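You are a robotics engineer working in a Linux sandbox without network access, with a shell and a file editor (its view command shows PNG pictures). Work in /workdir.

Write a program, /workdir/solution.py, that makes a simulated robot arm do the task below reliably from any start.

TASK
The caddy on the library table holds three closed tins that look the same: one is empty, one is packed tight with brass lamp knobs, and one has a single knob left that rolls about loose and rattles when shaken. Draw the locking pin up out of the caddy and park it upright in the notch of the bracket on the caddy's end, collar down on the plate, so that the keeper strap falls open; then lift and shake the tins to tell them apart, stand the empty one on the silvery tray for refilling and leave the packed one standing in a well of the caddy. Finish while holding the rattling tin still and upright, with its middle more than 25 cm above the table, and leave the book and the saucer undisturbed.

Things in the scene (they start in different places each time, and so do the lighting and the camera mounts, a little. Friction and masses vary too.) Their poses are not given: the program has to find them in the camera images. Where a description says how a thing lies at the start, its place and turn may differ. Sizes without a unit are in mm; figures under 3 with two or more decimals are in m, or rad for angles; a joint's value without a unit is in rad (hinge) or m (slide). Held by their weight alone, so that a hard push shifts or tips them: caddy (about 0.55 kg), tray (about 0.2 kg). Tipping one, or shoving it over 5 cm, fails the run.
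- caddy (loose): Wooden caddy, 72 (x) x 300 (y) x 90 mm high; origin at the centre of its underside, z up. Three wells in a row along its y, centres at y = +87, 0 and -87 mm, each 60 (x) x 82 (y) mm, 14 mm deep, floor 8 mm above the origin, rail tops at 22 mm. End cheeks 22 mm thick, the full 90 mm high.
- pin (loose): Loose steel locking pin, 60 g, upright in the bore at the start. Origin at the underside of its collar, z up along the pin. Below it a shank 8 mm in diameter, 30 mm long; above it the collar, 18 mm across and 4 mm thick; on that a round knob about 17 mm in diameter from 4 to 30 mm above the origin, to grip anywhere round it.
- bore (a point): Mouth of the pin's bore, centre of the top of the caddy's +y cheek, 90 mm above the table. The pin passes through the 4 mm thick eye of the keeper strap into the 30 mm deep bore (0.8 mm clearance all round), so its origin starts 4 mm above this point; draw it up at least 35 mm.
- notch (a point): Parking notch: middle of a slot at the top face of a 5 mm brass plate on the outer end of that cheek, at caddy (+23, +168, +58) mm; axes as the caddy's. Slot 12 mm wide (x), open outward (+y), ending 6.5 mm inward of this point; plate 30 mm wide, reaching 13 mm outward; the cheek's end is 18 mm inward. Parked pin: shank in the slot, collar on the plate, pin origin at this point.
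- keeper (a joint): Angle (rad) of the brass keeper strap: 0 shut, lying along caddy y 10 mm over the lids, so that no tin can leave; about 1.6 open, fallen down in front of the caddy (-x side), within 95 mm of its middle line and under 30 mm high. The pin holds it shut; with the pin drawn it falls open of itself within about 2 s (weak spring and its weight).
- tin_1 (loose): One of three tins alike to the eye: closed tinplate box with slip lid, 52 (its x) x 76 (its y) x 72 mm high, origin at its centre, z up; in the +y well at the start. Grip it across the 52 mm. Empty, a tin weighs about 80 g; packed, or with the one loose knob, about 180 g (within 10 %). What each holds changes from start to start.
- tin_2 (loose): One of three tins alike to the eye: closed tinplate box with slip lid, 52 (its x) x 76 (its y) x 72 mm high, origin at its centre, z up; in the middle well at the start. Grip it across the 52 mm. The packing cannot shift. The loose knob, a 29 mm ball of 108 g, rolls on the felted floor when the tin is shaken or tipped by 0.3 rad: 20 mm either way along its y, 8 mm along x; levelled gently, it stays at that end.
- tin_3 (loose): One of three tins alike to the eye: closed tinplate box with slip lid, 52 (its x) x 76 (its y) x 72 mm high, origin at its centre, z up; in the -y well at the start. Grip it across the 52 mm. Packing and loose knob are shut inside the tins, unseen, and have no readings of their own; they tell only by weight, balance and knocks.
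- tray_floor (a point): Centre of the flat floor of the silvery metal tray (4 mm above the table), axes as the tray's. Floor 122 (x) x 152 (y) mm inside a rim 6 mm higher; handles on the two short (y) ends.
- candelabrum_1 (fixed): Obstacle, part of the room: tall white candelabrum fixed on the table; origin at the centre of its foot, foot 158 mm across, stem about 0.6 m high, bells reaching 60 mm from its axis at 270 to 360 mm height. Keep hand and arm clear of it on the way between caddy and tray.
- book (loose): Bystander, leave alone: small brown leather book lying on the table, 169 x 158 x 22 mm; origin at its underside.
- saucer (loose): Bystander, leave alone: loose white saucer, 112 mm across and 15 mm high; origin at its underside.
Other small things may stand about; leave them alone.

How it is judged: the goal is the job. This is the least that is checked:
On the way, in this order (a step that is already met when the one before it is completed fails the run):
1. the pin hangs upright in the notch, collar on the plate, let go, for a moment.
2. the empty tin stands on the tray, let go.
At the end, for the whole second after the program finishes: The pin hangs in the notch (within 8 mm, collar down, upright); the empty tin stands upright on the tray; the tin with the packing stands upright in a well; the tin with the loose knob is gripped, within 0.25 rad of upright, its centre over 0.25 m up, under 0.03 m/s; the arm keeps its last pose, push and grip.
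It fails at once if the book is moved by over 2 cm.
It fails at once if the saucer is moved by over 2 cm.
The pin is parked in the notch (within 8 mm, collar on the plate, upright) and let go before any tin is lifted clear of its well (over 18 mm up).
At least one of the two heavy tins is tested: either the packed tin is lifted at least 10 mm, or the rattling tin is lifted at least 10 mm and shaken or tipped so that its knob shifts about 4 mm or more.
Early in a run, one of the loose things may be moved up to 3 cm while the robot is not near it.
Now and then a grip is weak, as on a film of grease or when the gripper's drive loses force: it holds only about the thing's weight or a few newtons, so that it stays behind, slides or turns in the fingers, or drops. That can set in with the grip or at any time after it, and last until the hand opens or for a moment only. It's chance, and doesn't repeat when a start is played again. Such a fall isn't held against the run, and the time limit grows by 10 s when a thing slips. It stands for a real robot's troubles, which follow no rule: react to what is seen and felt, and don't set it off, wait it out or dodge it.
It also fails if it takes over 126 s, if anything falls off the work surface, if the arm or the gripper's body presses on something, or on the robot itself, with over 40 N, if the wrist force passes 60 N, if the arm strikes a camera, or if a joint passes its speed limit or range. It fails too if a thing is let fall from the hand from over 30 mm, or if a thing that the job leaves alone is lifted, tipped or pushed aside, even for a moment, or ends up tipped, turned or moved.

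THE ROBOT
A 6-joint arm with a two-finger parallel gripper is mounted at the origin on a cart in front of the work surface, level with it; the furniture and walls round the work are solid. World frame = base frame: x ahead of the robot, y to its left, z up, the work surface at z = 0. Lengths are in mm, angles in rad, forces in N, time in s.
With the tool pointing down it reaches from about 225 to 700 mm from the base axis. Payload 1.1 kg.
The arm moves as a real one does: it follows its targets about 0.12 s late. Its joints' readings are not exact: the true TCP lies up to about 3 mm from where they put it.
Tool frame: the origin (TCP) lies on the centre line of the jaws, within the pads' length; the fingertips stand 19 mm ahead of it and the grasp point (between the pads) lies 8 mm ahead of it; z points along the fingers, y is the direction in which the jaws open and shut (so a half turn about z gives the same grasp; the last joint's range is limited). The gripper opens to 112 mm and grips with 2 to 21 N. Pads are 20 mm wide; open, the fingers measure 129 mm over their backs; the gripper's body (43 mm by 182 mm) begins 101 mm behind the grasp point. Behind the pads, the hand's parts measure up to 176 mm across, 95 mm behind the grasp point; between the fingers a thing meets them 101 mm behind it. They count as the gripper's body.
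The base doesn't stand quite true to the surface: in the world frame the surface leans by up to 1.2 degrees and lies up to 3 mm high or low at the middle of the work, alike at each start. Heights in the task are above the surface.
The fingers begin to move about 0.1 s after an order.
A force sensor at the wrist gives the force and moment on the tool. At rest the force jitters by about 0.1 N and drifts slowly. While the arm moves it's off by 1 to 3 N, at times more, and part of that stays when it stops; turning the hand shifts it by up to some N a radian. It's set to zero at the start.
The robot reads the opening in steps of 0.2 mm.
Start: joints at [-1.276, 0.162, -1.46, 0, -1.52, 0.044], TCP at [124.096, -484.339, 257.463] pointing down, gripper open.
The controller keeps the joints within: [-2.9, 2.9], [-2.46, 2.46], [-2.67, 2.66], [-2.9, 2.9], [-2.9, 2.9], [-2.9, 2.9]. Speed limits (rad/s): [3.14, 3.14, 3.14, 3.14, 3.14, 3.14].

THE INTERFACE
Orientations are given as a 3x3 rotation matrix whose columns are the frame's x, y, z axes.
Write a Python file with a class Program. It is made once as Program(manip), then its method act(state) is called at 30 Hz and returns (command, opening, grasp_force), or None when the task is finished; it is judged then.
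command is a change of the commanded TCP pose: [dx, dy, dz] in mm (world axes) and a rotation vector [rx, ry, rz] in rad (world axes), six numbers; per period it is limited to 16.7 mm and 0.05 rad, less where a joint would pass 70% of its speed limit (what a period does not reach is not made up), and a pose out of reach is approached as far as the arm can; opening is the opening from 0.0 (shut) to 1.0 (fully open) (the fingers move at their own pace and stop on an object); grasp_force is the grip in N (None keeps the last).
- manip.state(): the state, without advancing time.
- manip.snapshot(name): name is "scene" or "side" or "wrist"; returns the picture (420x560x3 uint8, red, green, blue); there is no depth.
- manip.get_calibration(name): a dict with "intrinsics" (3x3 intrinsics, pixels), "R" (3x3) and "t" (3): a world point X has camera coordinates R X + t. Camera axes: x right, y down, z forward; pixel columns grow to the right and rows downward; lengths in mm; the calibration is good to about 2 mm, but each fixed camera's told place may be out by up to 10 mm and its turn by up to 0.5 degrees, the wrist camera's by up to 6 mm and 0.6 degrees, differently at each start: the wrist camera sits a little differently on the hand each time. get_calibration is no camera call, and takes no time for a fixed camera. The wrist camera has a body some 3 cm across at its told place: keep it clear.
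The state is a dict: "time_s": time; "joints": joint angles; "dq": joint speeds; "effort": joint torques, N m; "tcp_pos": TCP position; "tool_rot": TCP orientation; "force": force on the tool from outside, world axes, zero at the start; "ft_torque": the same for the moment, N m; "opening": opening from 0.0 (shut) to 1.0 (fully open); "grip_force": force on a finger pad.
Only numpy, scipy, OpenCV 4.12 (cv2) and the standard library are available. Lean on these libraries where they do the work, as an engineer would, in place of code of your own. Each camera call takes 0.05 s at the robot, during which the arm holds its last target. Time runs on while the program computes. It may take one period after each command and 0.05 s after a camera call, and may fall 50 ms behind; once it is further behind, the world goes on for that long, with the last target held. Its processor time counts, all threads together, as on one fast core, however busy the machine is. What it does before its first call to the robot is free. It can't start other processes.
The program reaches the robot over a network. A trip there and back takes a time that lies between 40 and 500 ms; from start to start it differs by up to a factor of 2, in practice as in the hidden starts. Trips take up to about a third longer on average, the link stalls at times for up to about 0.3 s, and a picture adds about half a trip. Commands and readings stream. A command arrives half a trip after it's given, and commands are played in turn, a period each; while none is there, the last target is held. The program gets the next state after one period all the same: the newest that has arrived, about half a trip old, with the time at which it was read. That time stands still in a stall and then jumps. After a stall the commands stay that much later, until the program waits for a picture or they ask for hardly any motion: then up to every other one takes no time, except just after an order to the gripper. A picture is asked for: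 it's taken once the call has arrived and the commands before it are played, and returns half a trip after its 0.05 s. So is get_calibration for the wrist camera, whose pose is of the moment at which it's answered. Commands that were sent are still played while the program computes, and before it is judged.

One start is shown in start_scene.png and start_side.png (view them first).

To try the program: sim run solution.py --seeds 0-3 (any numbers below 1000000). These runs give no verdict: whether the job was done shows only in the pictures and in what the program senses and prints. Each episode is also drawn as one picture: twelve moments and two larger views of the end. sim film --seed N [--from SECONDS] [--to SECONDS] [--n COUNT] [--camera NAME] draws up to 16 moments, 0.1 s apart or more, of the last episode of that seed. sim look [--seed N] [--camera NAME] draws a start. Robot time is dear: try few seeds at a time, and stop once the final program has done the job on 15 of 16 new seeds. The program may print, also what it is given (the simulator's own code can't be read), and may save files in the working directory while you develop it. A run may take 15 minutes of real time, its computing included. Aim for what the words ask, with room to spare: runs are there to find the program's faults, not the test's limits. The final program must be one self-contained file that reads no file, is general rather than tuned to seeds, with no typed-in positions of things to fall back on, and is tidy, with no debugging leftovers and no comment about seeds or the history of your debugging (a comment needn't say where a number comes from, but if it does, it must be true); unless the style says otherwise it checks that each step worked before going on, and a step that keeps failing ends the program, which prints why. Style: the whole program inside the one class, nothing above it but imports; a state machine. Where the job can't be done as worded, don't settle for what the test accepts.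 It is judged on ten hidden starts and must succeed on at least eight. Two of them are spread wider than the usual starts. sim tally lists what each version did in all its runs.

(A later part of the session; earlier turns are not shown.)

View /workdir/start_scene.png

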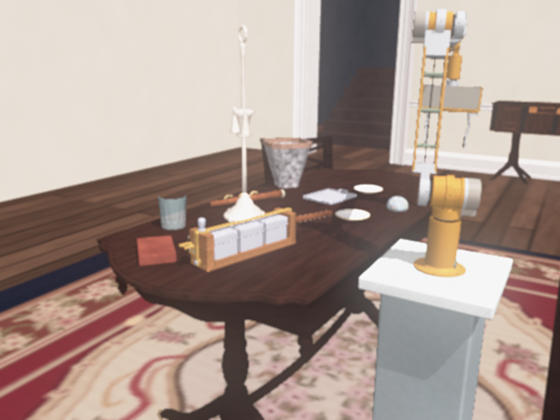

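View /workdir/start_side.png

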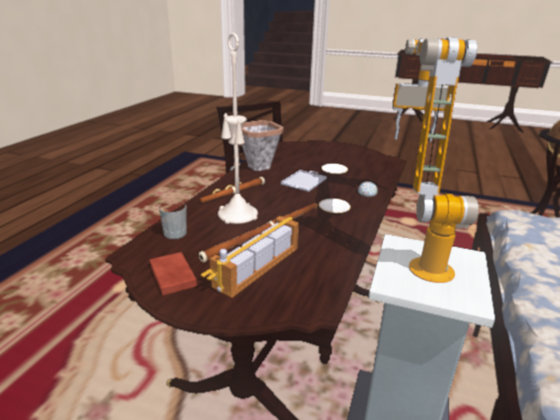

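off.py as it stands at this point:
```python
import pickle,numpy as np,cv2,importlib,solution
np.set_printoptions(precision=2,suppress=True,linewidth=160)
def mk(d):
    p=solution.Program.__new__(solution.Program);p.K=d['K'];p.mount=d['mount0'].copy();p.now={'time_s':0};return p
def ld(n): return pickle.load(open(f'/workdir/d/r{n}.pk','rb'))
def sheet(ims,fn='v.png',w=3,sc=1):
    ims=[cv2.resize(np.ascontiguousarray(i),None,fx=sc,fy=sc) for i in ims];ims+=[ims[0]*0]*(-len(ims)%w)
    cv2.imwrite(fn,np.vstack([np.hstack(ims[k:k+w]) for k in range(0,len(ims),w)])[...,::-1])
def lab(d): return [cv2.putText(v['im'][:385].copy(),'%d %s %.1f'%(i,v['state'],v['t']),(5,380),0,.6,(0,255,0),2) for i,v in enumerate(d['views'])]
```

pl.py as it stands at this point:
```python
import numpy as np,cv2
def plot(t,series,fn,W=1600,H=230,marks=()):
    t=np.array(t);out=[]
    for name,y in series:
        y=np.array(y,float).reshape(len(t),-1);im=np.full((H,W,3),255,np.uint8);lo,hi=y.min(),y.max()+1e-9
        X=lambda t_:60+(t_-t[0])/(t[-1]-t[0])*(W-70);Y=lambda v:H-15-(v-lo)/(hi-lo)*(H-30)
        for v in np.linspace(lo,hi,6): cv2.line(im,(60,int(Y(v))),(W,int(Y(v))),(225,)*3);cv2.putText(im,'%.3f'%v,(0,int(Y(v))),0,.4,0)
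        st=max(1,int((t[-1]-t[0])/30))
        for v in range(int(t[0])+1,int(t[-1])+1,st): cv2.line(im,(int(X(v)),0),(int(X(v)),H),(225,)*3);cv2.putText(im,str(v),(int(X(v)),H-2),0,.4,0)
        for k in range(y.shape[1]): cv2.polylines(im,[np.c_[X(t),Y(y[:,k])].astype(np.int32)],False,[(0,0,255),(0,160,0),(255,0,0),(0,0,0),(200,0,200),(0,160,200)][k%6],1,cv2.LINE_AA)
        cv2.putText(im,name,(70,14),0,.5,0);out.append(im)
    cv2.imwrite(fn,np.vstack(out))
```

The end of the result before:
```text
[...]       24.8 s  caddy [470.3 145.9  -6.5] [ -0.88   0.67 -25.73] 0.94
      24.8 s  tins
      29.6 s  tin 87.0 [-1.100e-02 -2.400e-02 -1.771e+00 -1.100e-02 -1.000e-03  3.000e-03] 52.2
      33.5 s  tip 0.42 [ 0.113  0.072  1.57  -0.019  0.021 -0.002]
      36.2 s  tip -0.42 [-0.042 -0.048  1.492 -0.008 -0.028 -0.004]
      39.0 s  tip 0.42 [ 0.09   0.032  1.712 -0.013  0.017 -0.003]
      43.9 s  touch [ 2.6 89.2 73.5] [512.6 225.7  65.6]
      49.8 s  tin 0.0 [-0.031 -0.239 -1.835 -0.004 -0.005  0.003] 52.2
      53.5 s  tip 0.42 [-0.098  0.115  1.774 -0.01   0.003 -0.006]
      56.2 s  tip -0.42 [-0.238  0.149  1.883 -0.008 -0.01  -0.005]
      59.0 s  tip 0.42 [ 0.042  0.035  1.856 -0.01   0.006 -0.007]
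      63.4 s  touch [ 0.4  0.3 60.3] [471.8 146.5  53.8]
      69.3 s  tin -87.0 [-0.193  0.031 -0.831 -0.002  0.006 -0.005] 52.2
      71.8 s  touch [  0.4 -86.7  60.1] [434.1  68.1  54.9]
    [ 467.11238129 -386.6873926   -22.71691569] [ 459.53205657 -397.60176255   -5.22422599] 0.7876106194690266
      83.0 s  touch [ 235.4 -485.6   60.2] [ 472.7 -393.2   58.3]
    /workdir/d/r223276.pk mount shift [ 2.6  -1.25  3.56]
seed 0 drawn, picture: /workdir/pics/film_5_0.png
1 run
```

```bash
cd /workdir; python3 - <<'E'
from off import *
from pl import plot
d=ld(223276);sheet(lab(d))
L=d['log'];t=np.array([s['time_s'] for s in L]);g=lambda k:np.array([s[k] for s in L])
e=g('tcp_pos')-g('goal')[:,:3,3]
k=(t>8)&(t<60)
plot(t[k],[('Fz',g('force')[k,2].clip(-4,6)),('T',g('ft_torque')[k]-g('ft_torque')[k][30]),('err',e[k].clip(-3,3)),('op',np.c_[g('opening')*112,g('jaws')][k]),('gf',g('grip_force')[k]),('z',g('tcp_pos')[k,2])],'v1.png',W=1900)
E
```

View /workdir/v.png

View /workdir/v1.png

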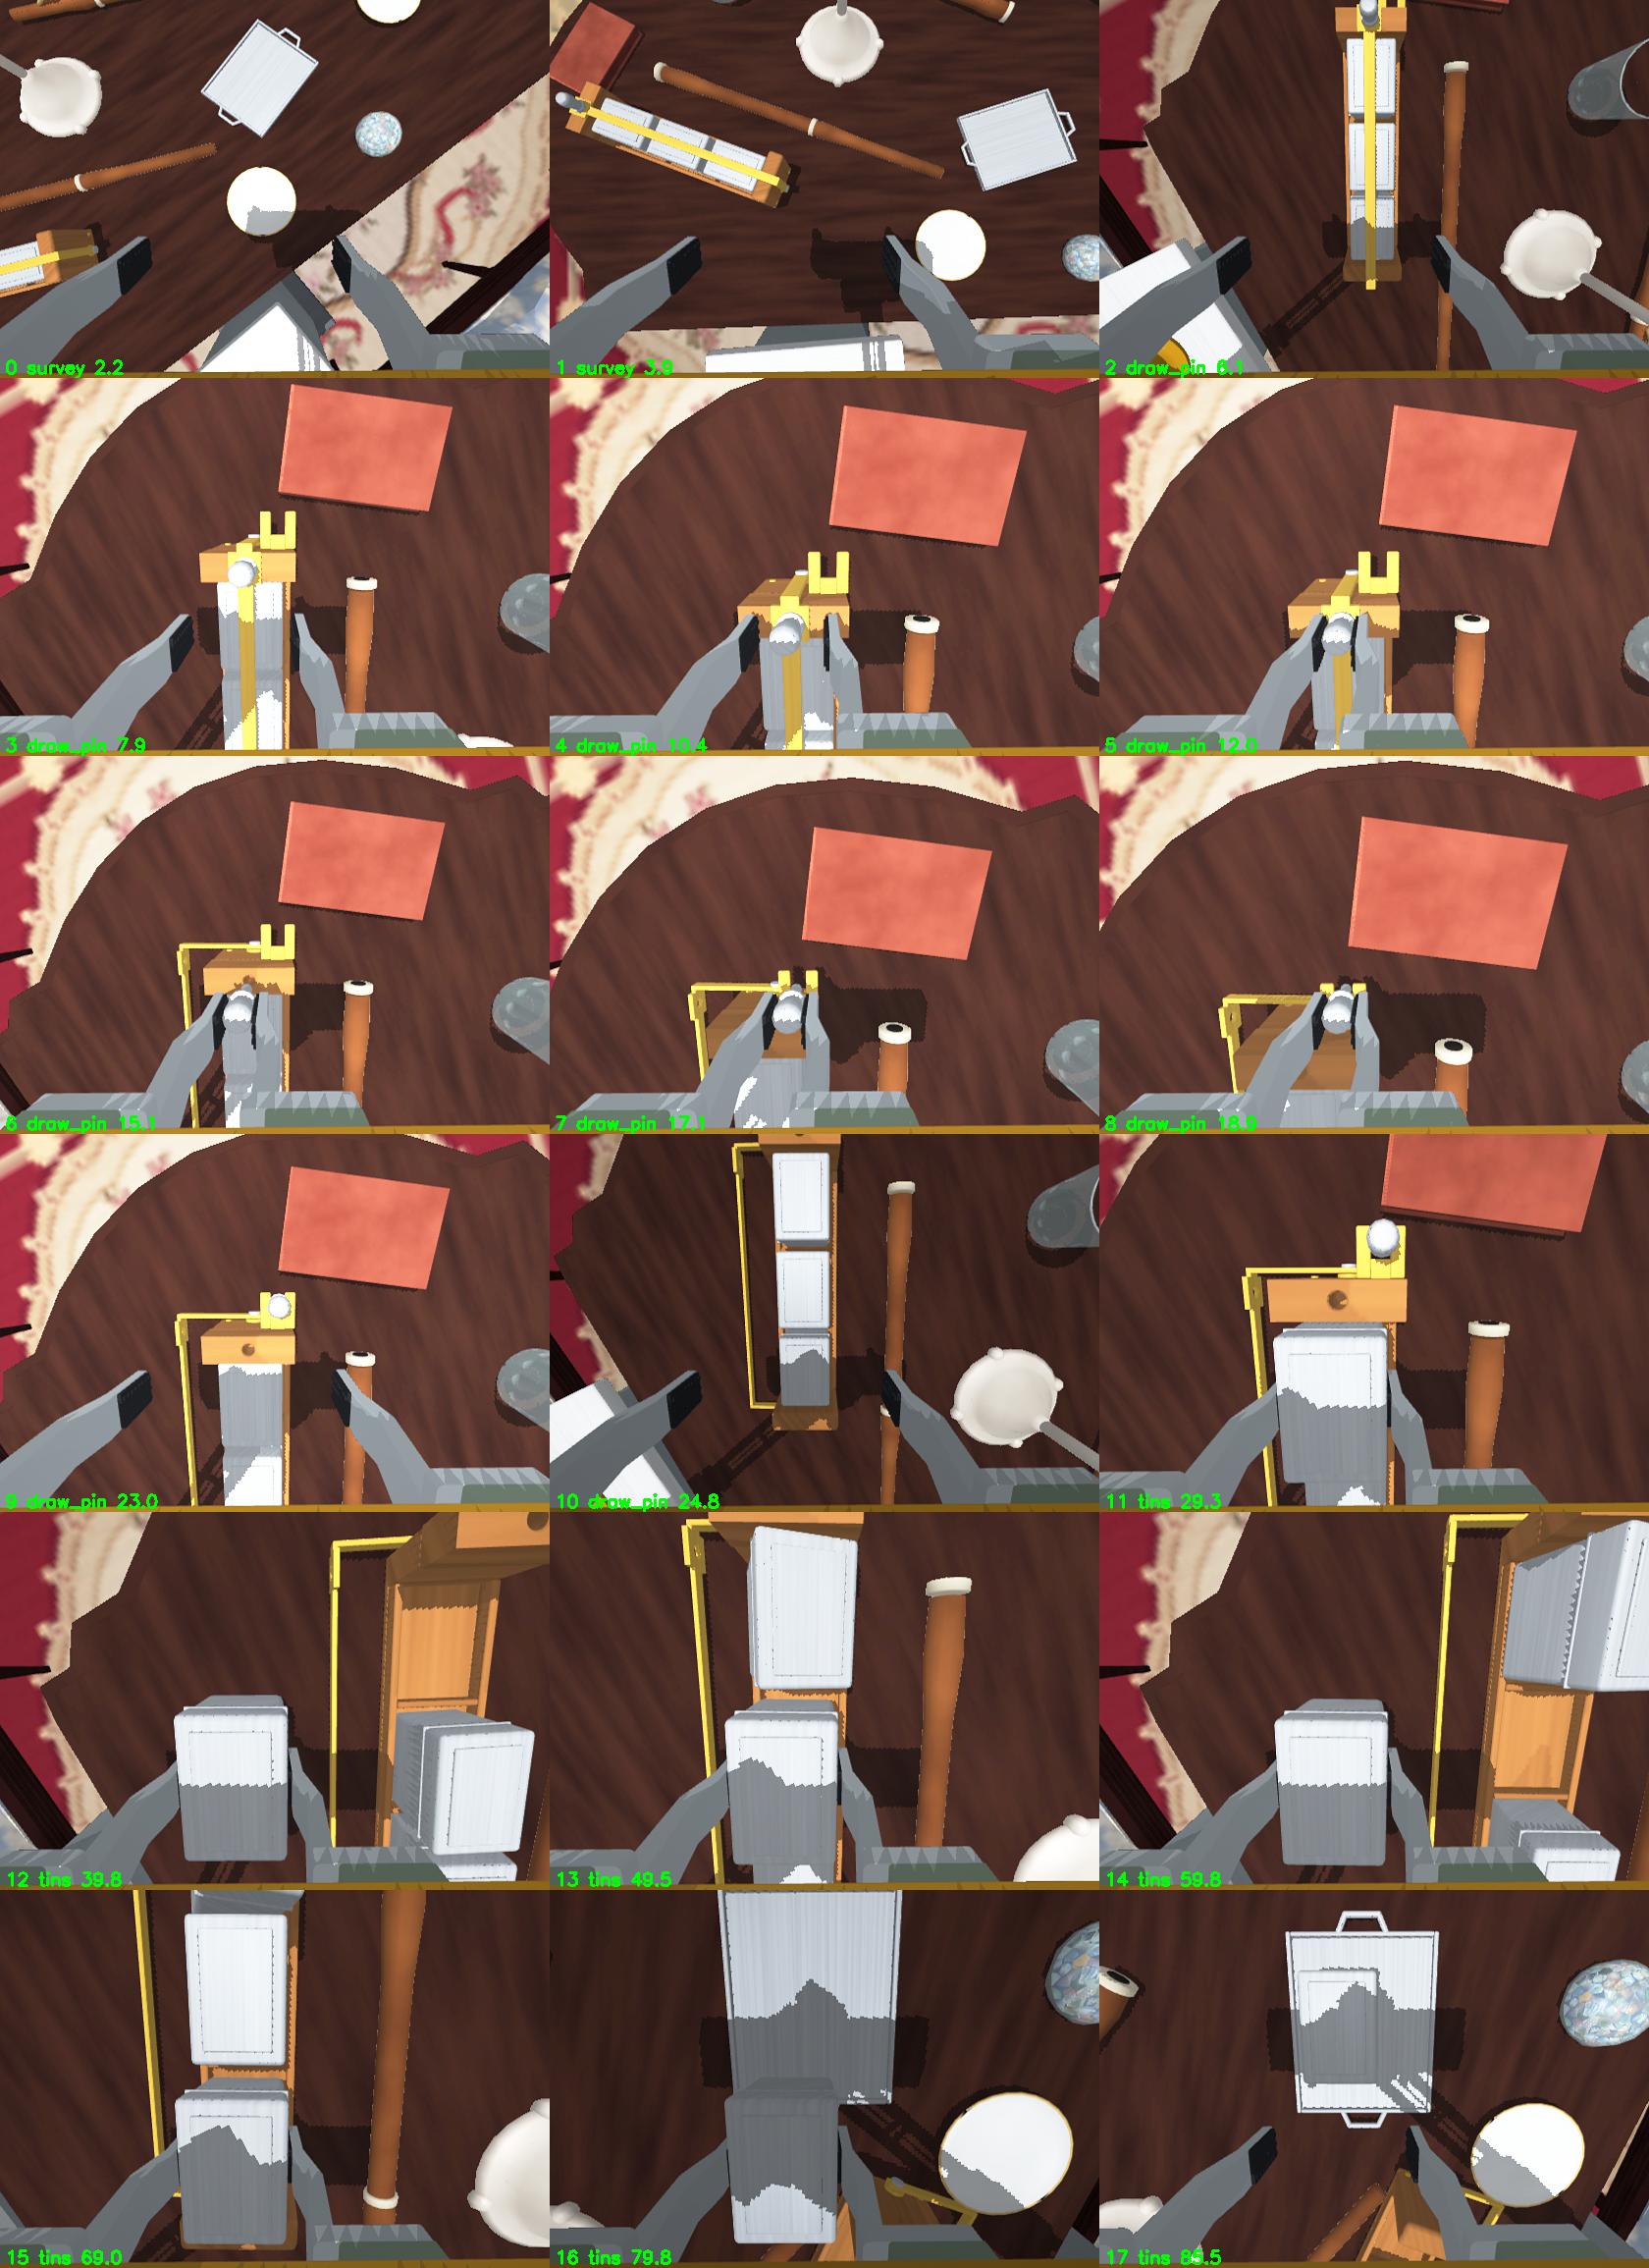

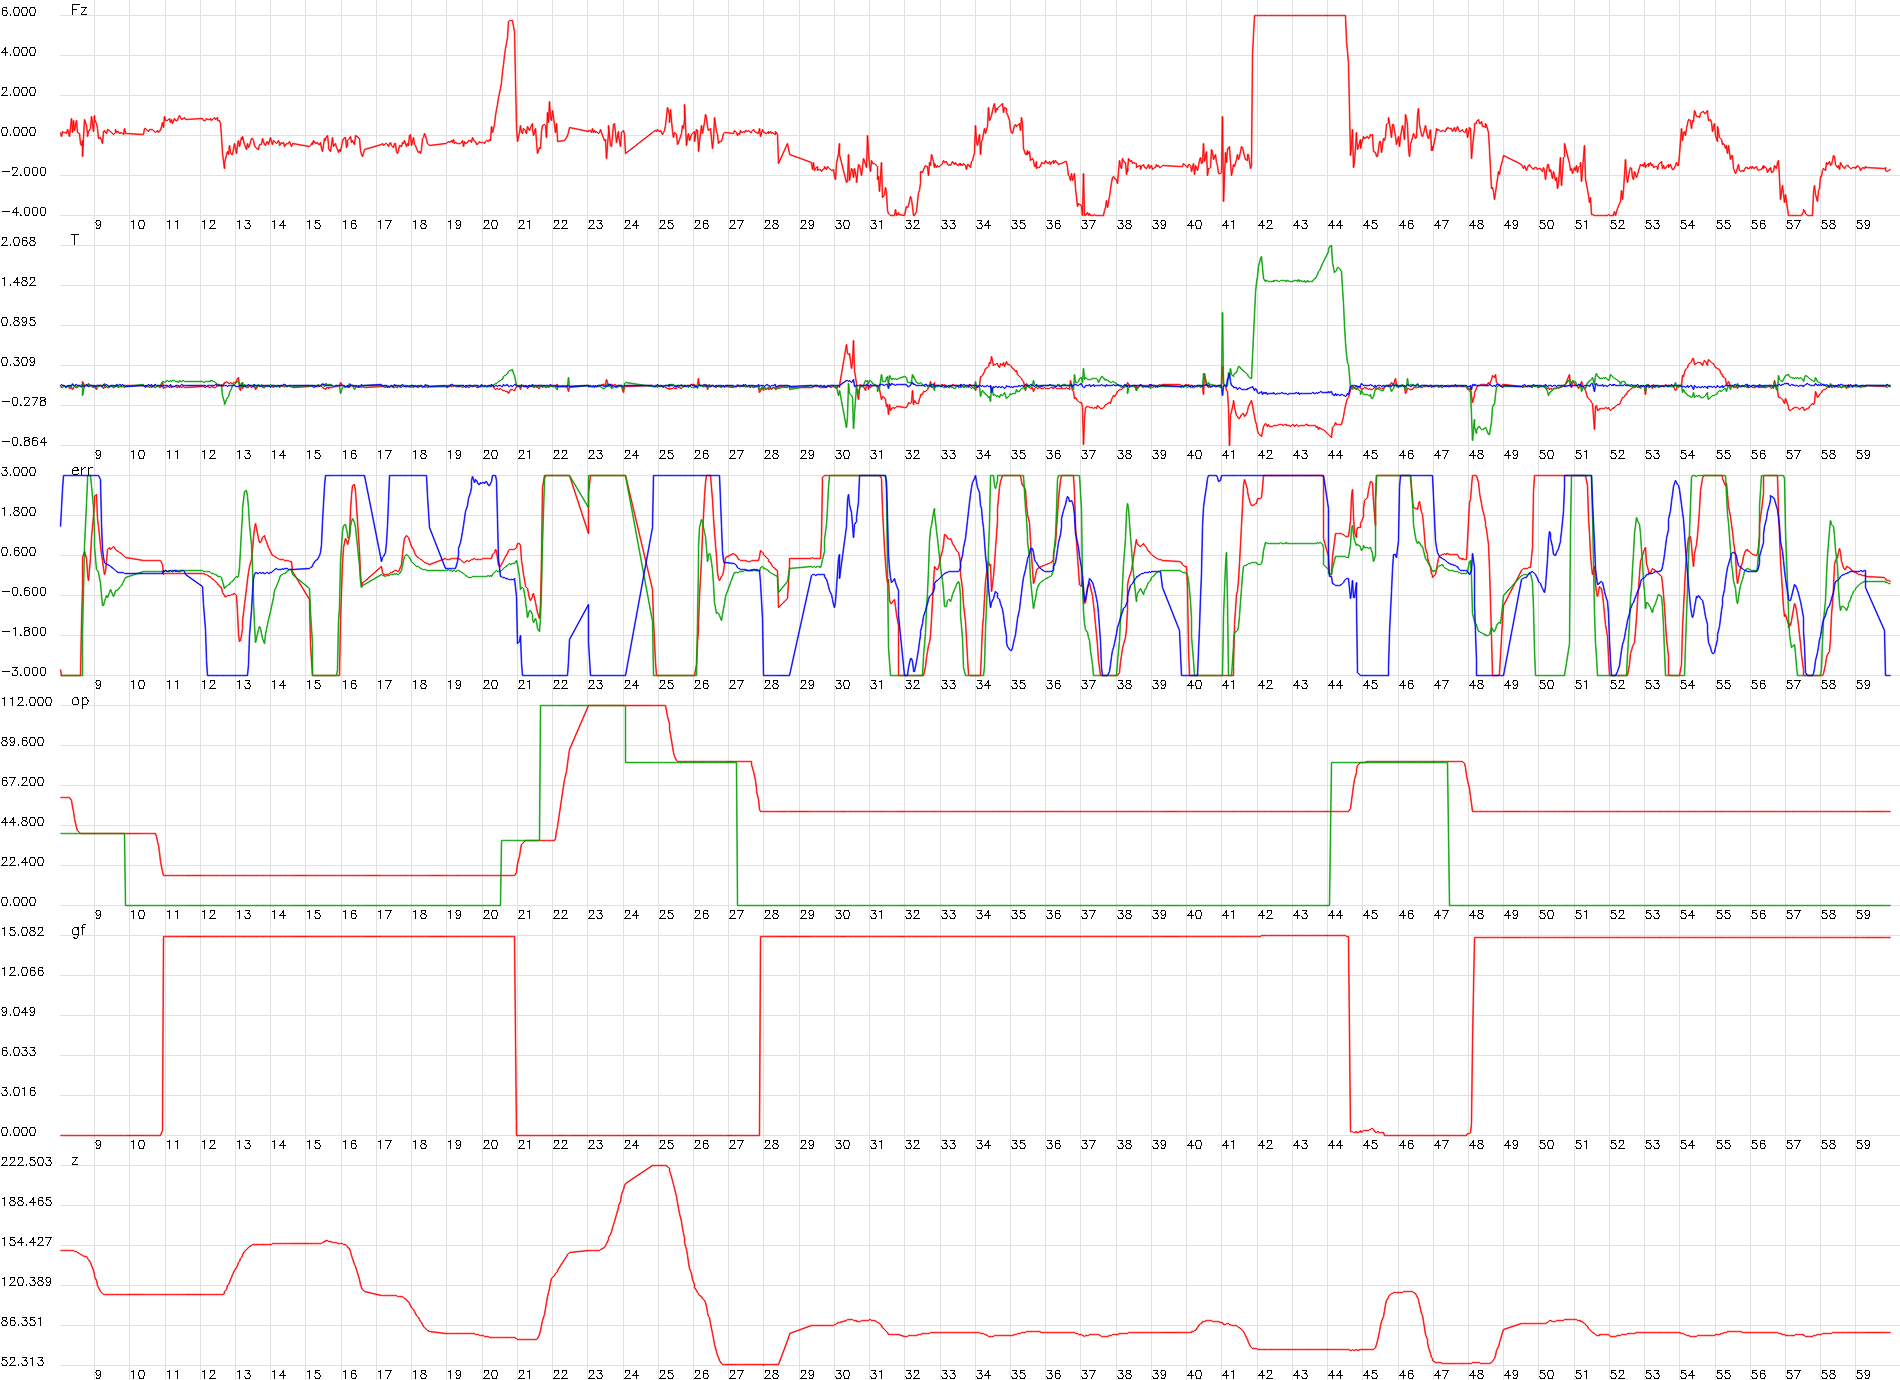

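```bash
cd /workdir; python3 - <<'E'
from off import *
from pl import plot
d=ld(223276)
L=d['log'];t=np.array([s['time_s'] for s in L]);g=lambda k:np.array([s[k] for s in L])
R=d['views'][12]['tool'][:3,:3]
T=g('ft_torque')@R;F=g('force')@R
k=(t>30.8)&(t<60)
i=np.argmin(abs(t-33.3))
ang=np.array([cv2.Rodrigues(R.T@r)[0].ravel() for r in g('tool_rot')])
plot(t[k],[('Ty',(T[k,1]-T[i,1]).clip(-.08,.05)),('Fx',(F[k,0]-F[i,0]).clip(-1,1)),('ang',ang[k].clip(-.02,.02)),('dq',g('dq')[k].clip(-.05,.05))],'v1.png',W=1900)
V=d['views']
z=lambda im,x,y,w=120,h=110:cv2.resize(im[y:y+h,x:x+w],None,fx=5,fy=5,interpolation=cv2.INTER_NEAREST)
sheet([z(V[i]['im'],190,190) for i in (5,6,7,8)]+[z(V[9]['im'],220,130),z(V[12]['im'],170,180),z(V[17]['im'],180,10),z(V[17]['im'],250,150),z(V[0]['im'],205,20)])
E
```

View /workdir/v1.png

View /workdir/v.png

View /workdir/pics/film_5_0.png

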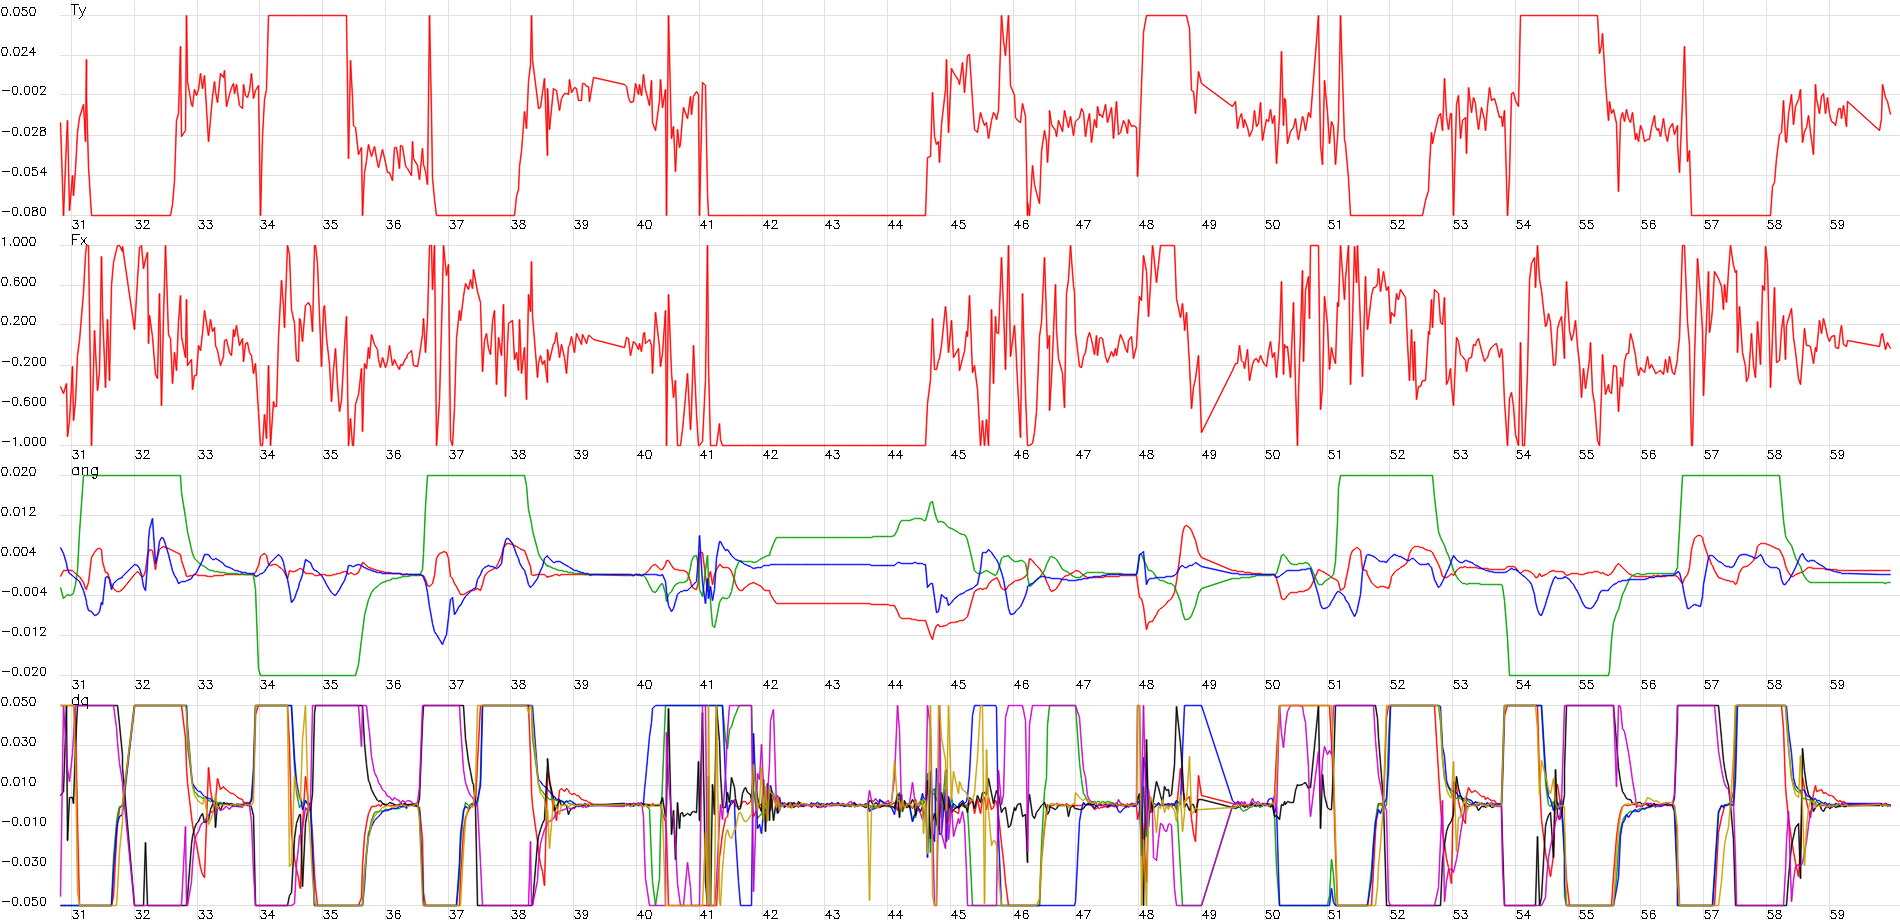

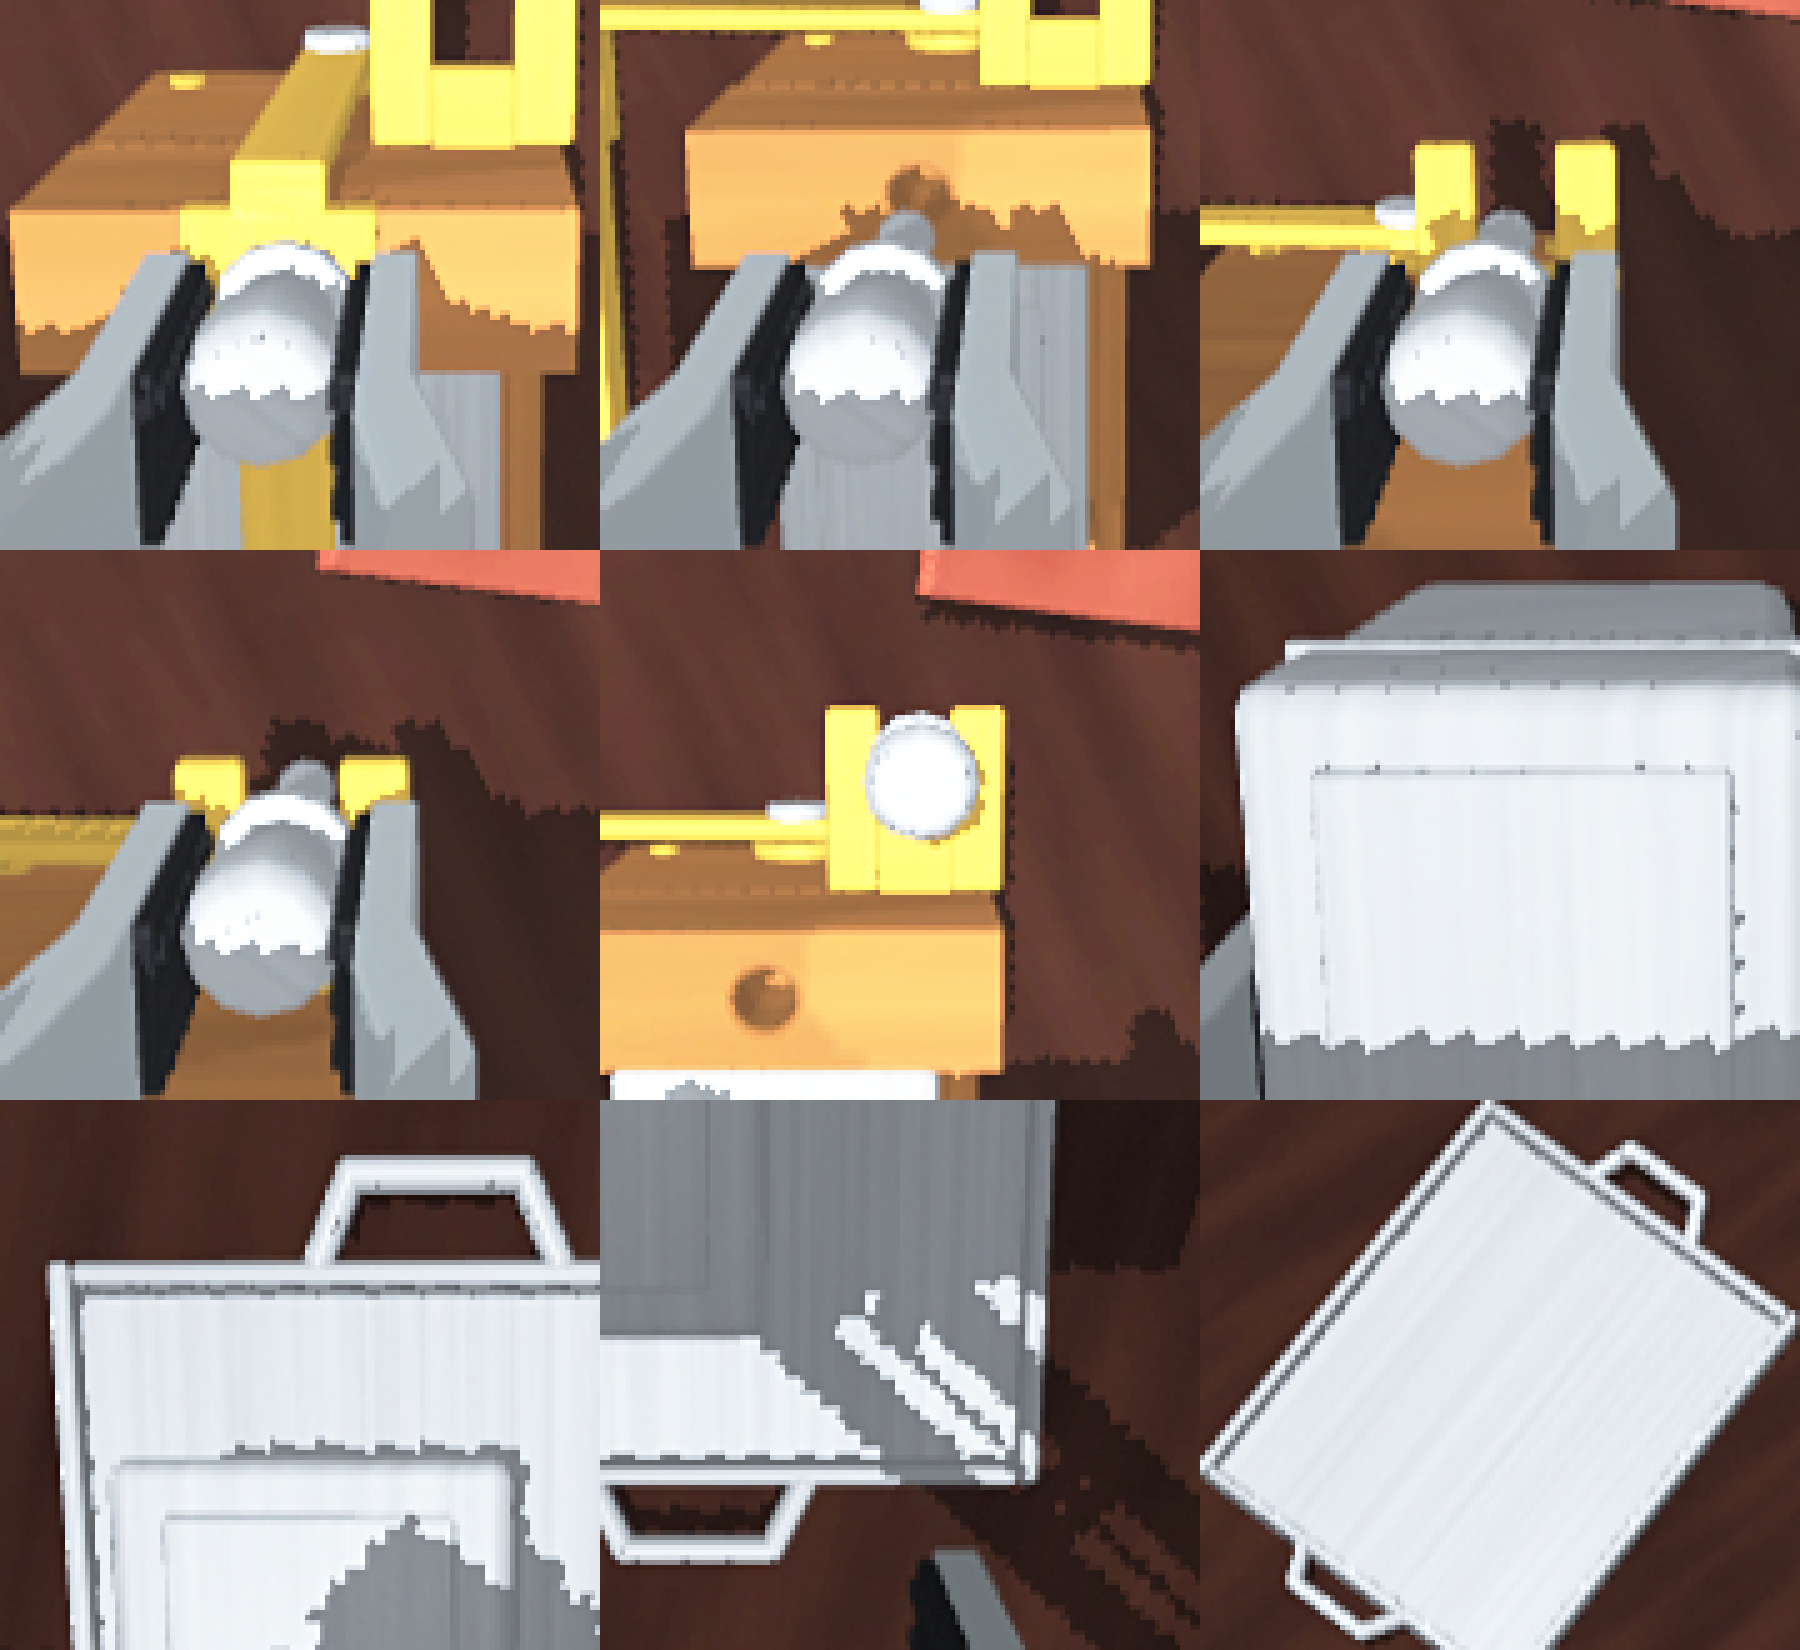

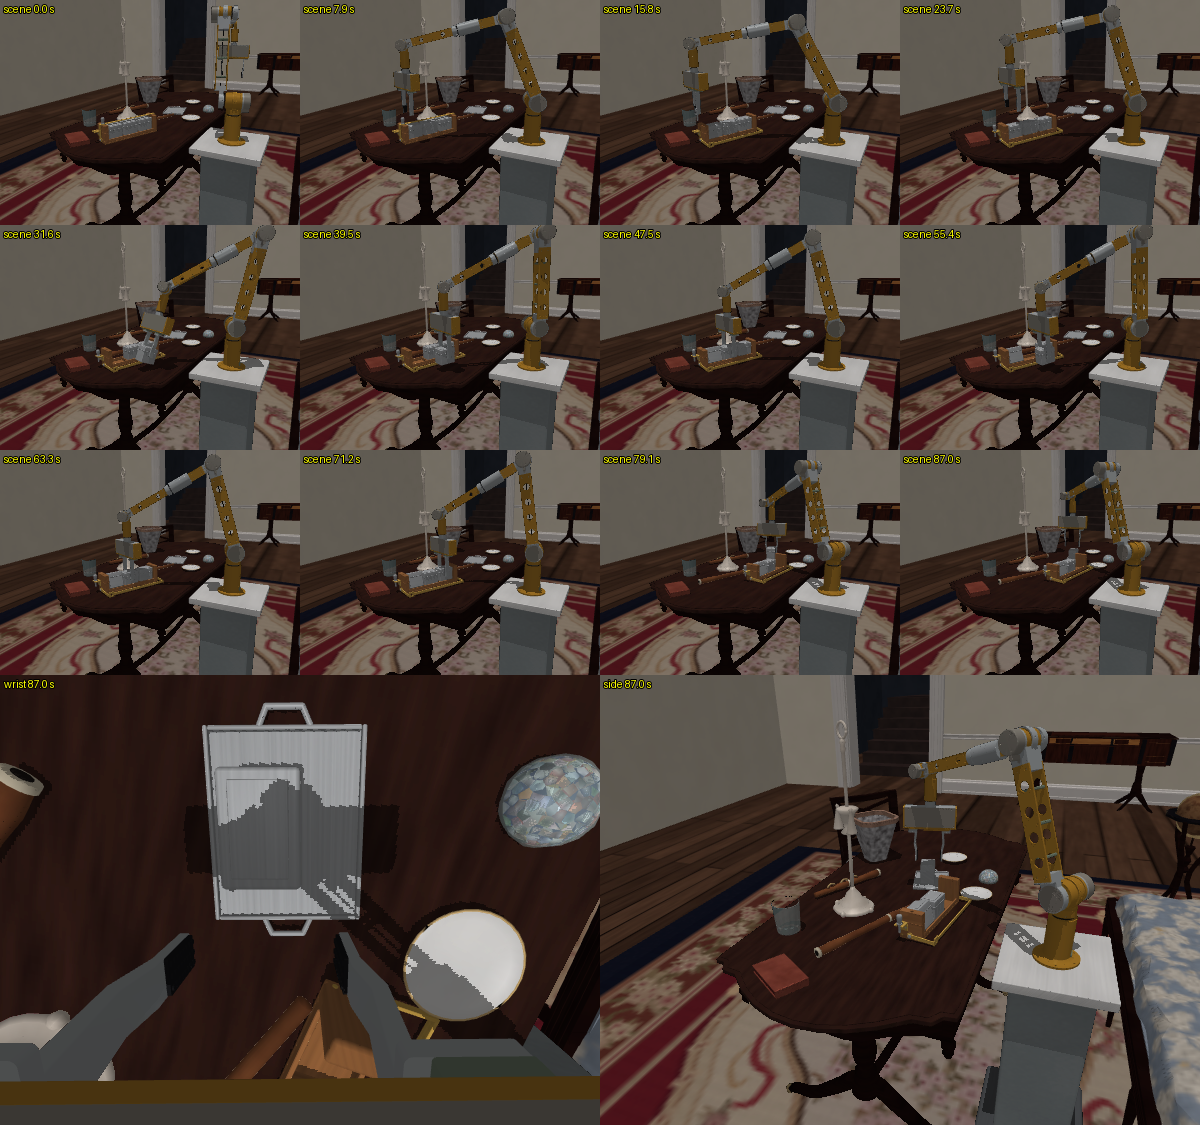

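```bash
cd /workdir; python3 - <<'E'
from off import *
d=ld(223276);p=mk(d);V=d['views'];P=p.pose
def dims(v,T,boxes,r=3):
    p.mount=v['mount'];w=p.segment(v['im'],v['tool']);C=p.camera(w)@T
    pts,n,f,_=p.edges(w,boxes,C,r);res=-((p.project(C,pts)-f)*n).sum(1);depth=(pts@C[:3,:3].T+C[:3,3])[:,2]
    return pts,res*depth/297,p.project(C,pts),f
T0=V[17]['tray'].copy()
for i in (0,1,17):
  v=V[i];p.mount=v['mount'];w=p.segment(v['im'],v['tool'])
  for hx,hy in((65,80),(64,79),(66,81)):
    T0[:3,3]=(460,-394,0)
    T,s=p.fit(w,[('steel',(-hx,-hy,0),(hx,hy,10))],T0,(20,20,20,.003,.003,.1),(20,8,4,2));print(i,hx,T[:3,3],s)
ims=[]
for i in (12,14,15,11):
  v=V[i];p.mount=v['mount'];w=p.segment(v['im'],v['tool'])
  B=[('steel',(-25.3,-37.3,-36),(25.3,37.3,22)),('steel',(-26,-38,22),(26,38,35))]
  G=v['tool']@np.linalg.inv(P((0,0,16))@p.ACROSS)
  T,s=p.fit(w,B,G,(.5,5,5,.1,.003,.003),(10,5,2));D=np.linalg.inv(G)@T;print(i,D[:3,3],cv2.Rodrigues(D[:3,:3])[0].ravel(),s)
  pts,res,u,f=dims(v,T,B);im=cv2.resize(v['im'],None,fx=4,fy=4)
  for q in u: cv2.circle(im,tuple((q*4+1.5).round().astype(int)),2,(255,0,255),-1)
  ims.append(im[720:1520,640:1300])
sheet(ims,w=2)
E
```

View /workdir/v.png

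```text
0 65 [ 456.67 -379.22   -2.74] 0.9594594594594594
0 64 [ 453.72 -377.19    3.95] 0.9657534246575342
0 66 [ 459.57 -381.21   -9.29] 0.96
1 65 [ 454.72 -379.48    0.12] 0.9662162162162162
1 64 [ 453.1  -374.89    6.71] 0.9726027397260274
1 66 [ 456.36 -384.09   -6.55] 0.96
17 65 [ 458.14 -397.16    2.21] 0.9722222222222222
17 64 [ 458.01 -397.16    5.99] 0.971830985915493
17 66 [ 458.27 -397.15   -1.56] 0.9726027397260274
12 [0.23 0.68 1.4 ] [-0.01  0.    0.  ] 0.7870370370370371
14 [ 0.29 -1.45  1.99] [-0.04 -0.   -0.  ] 0.75
15 [ 0.25 -1.45  2.1 ] [-0.04  0.   -0.  ] 0.7473684210526316
11 [0.3  0.21 1.29] [-0.09  0.   -0.  ] 0.6759259259259259
```

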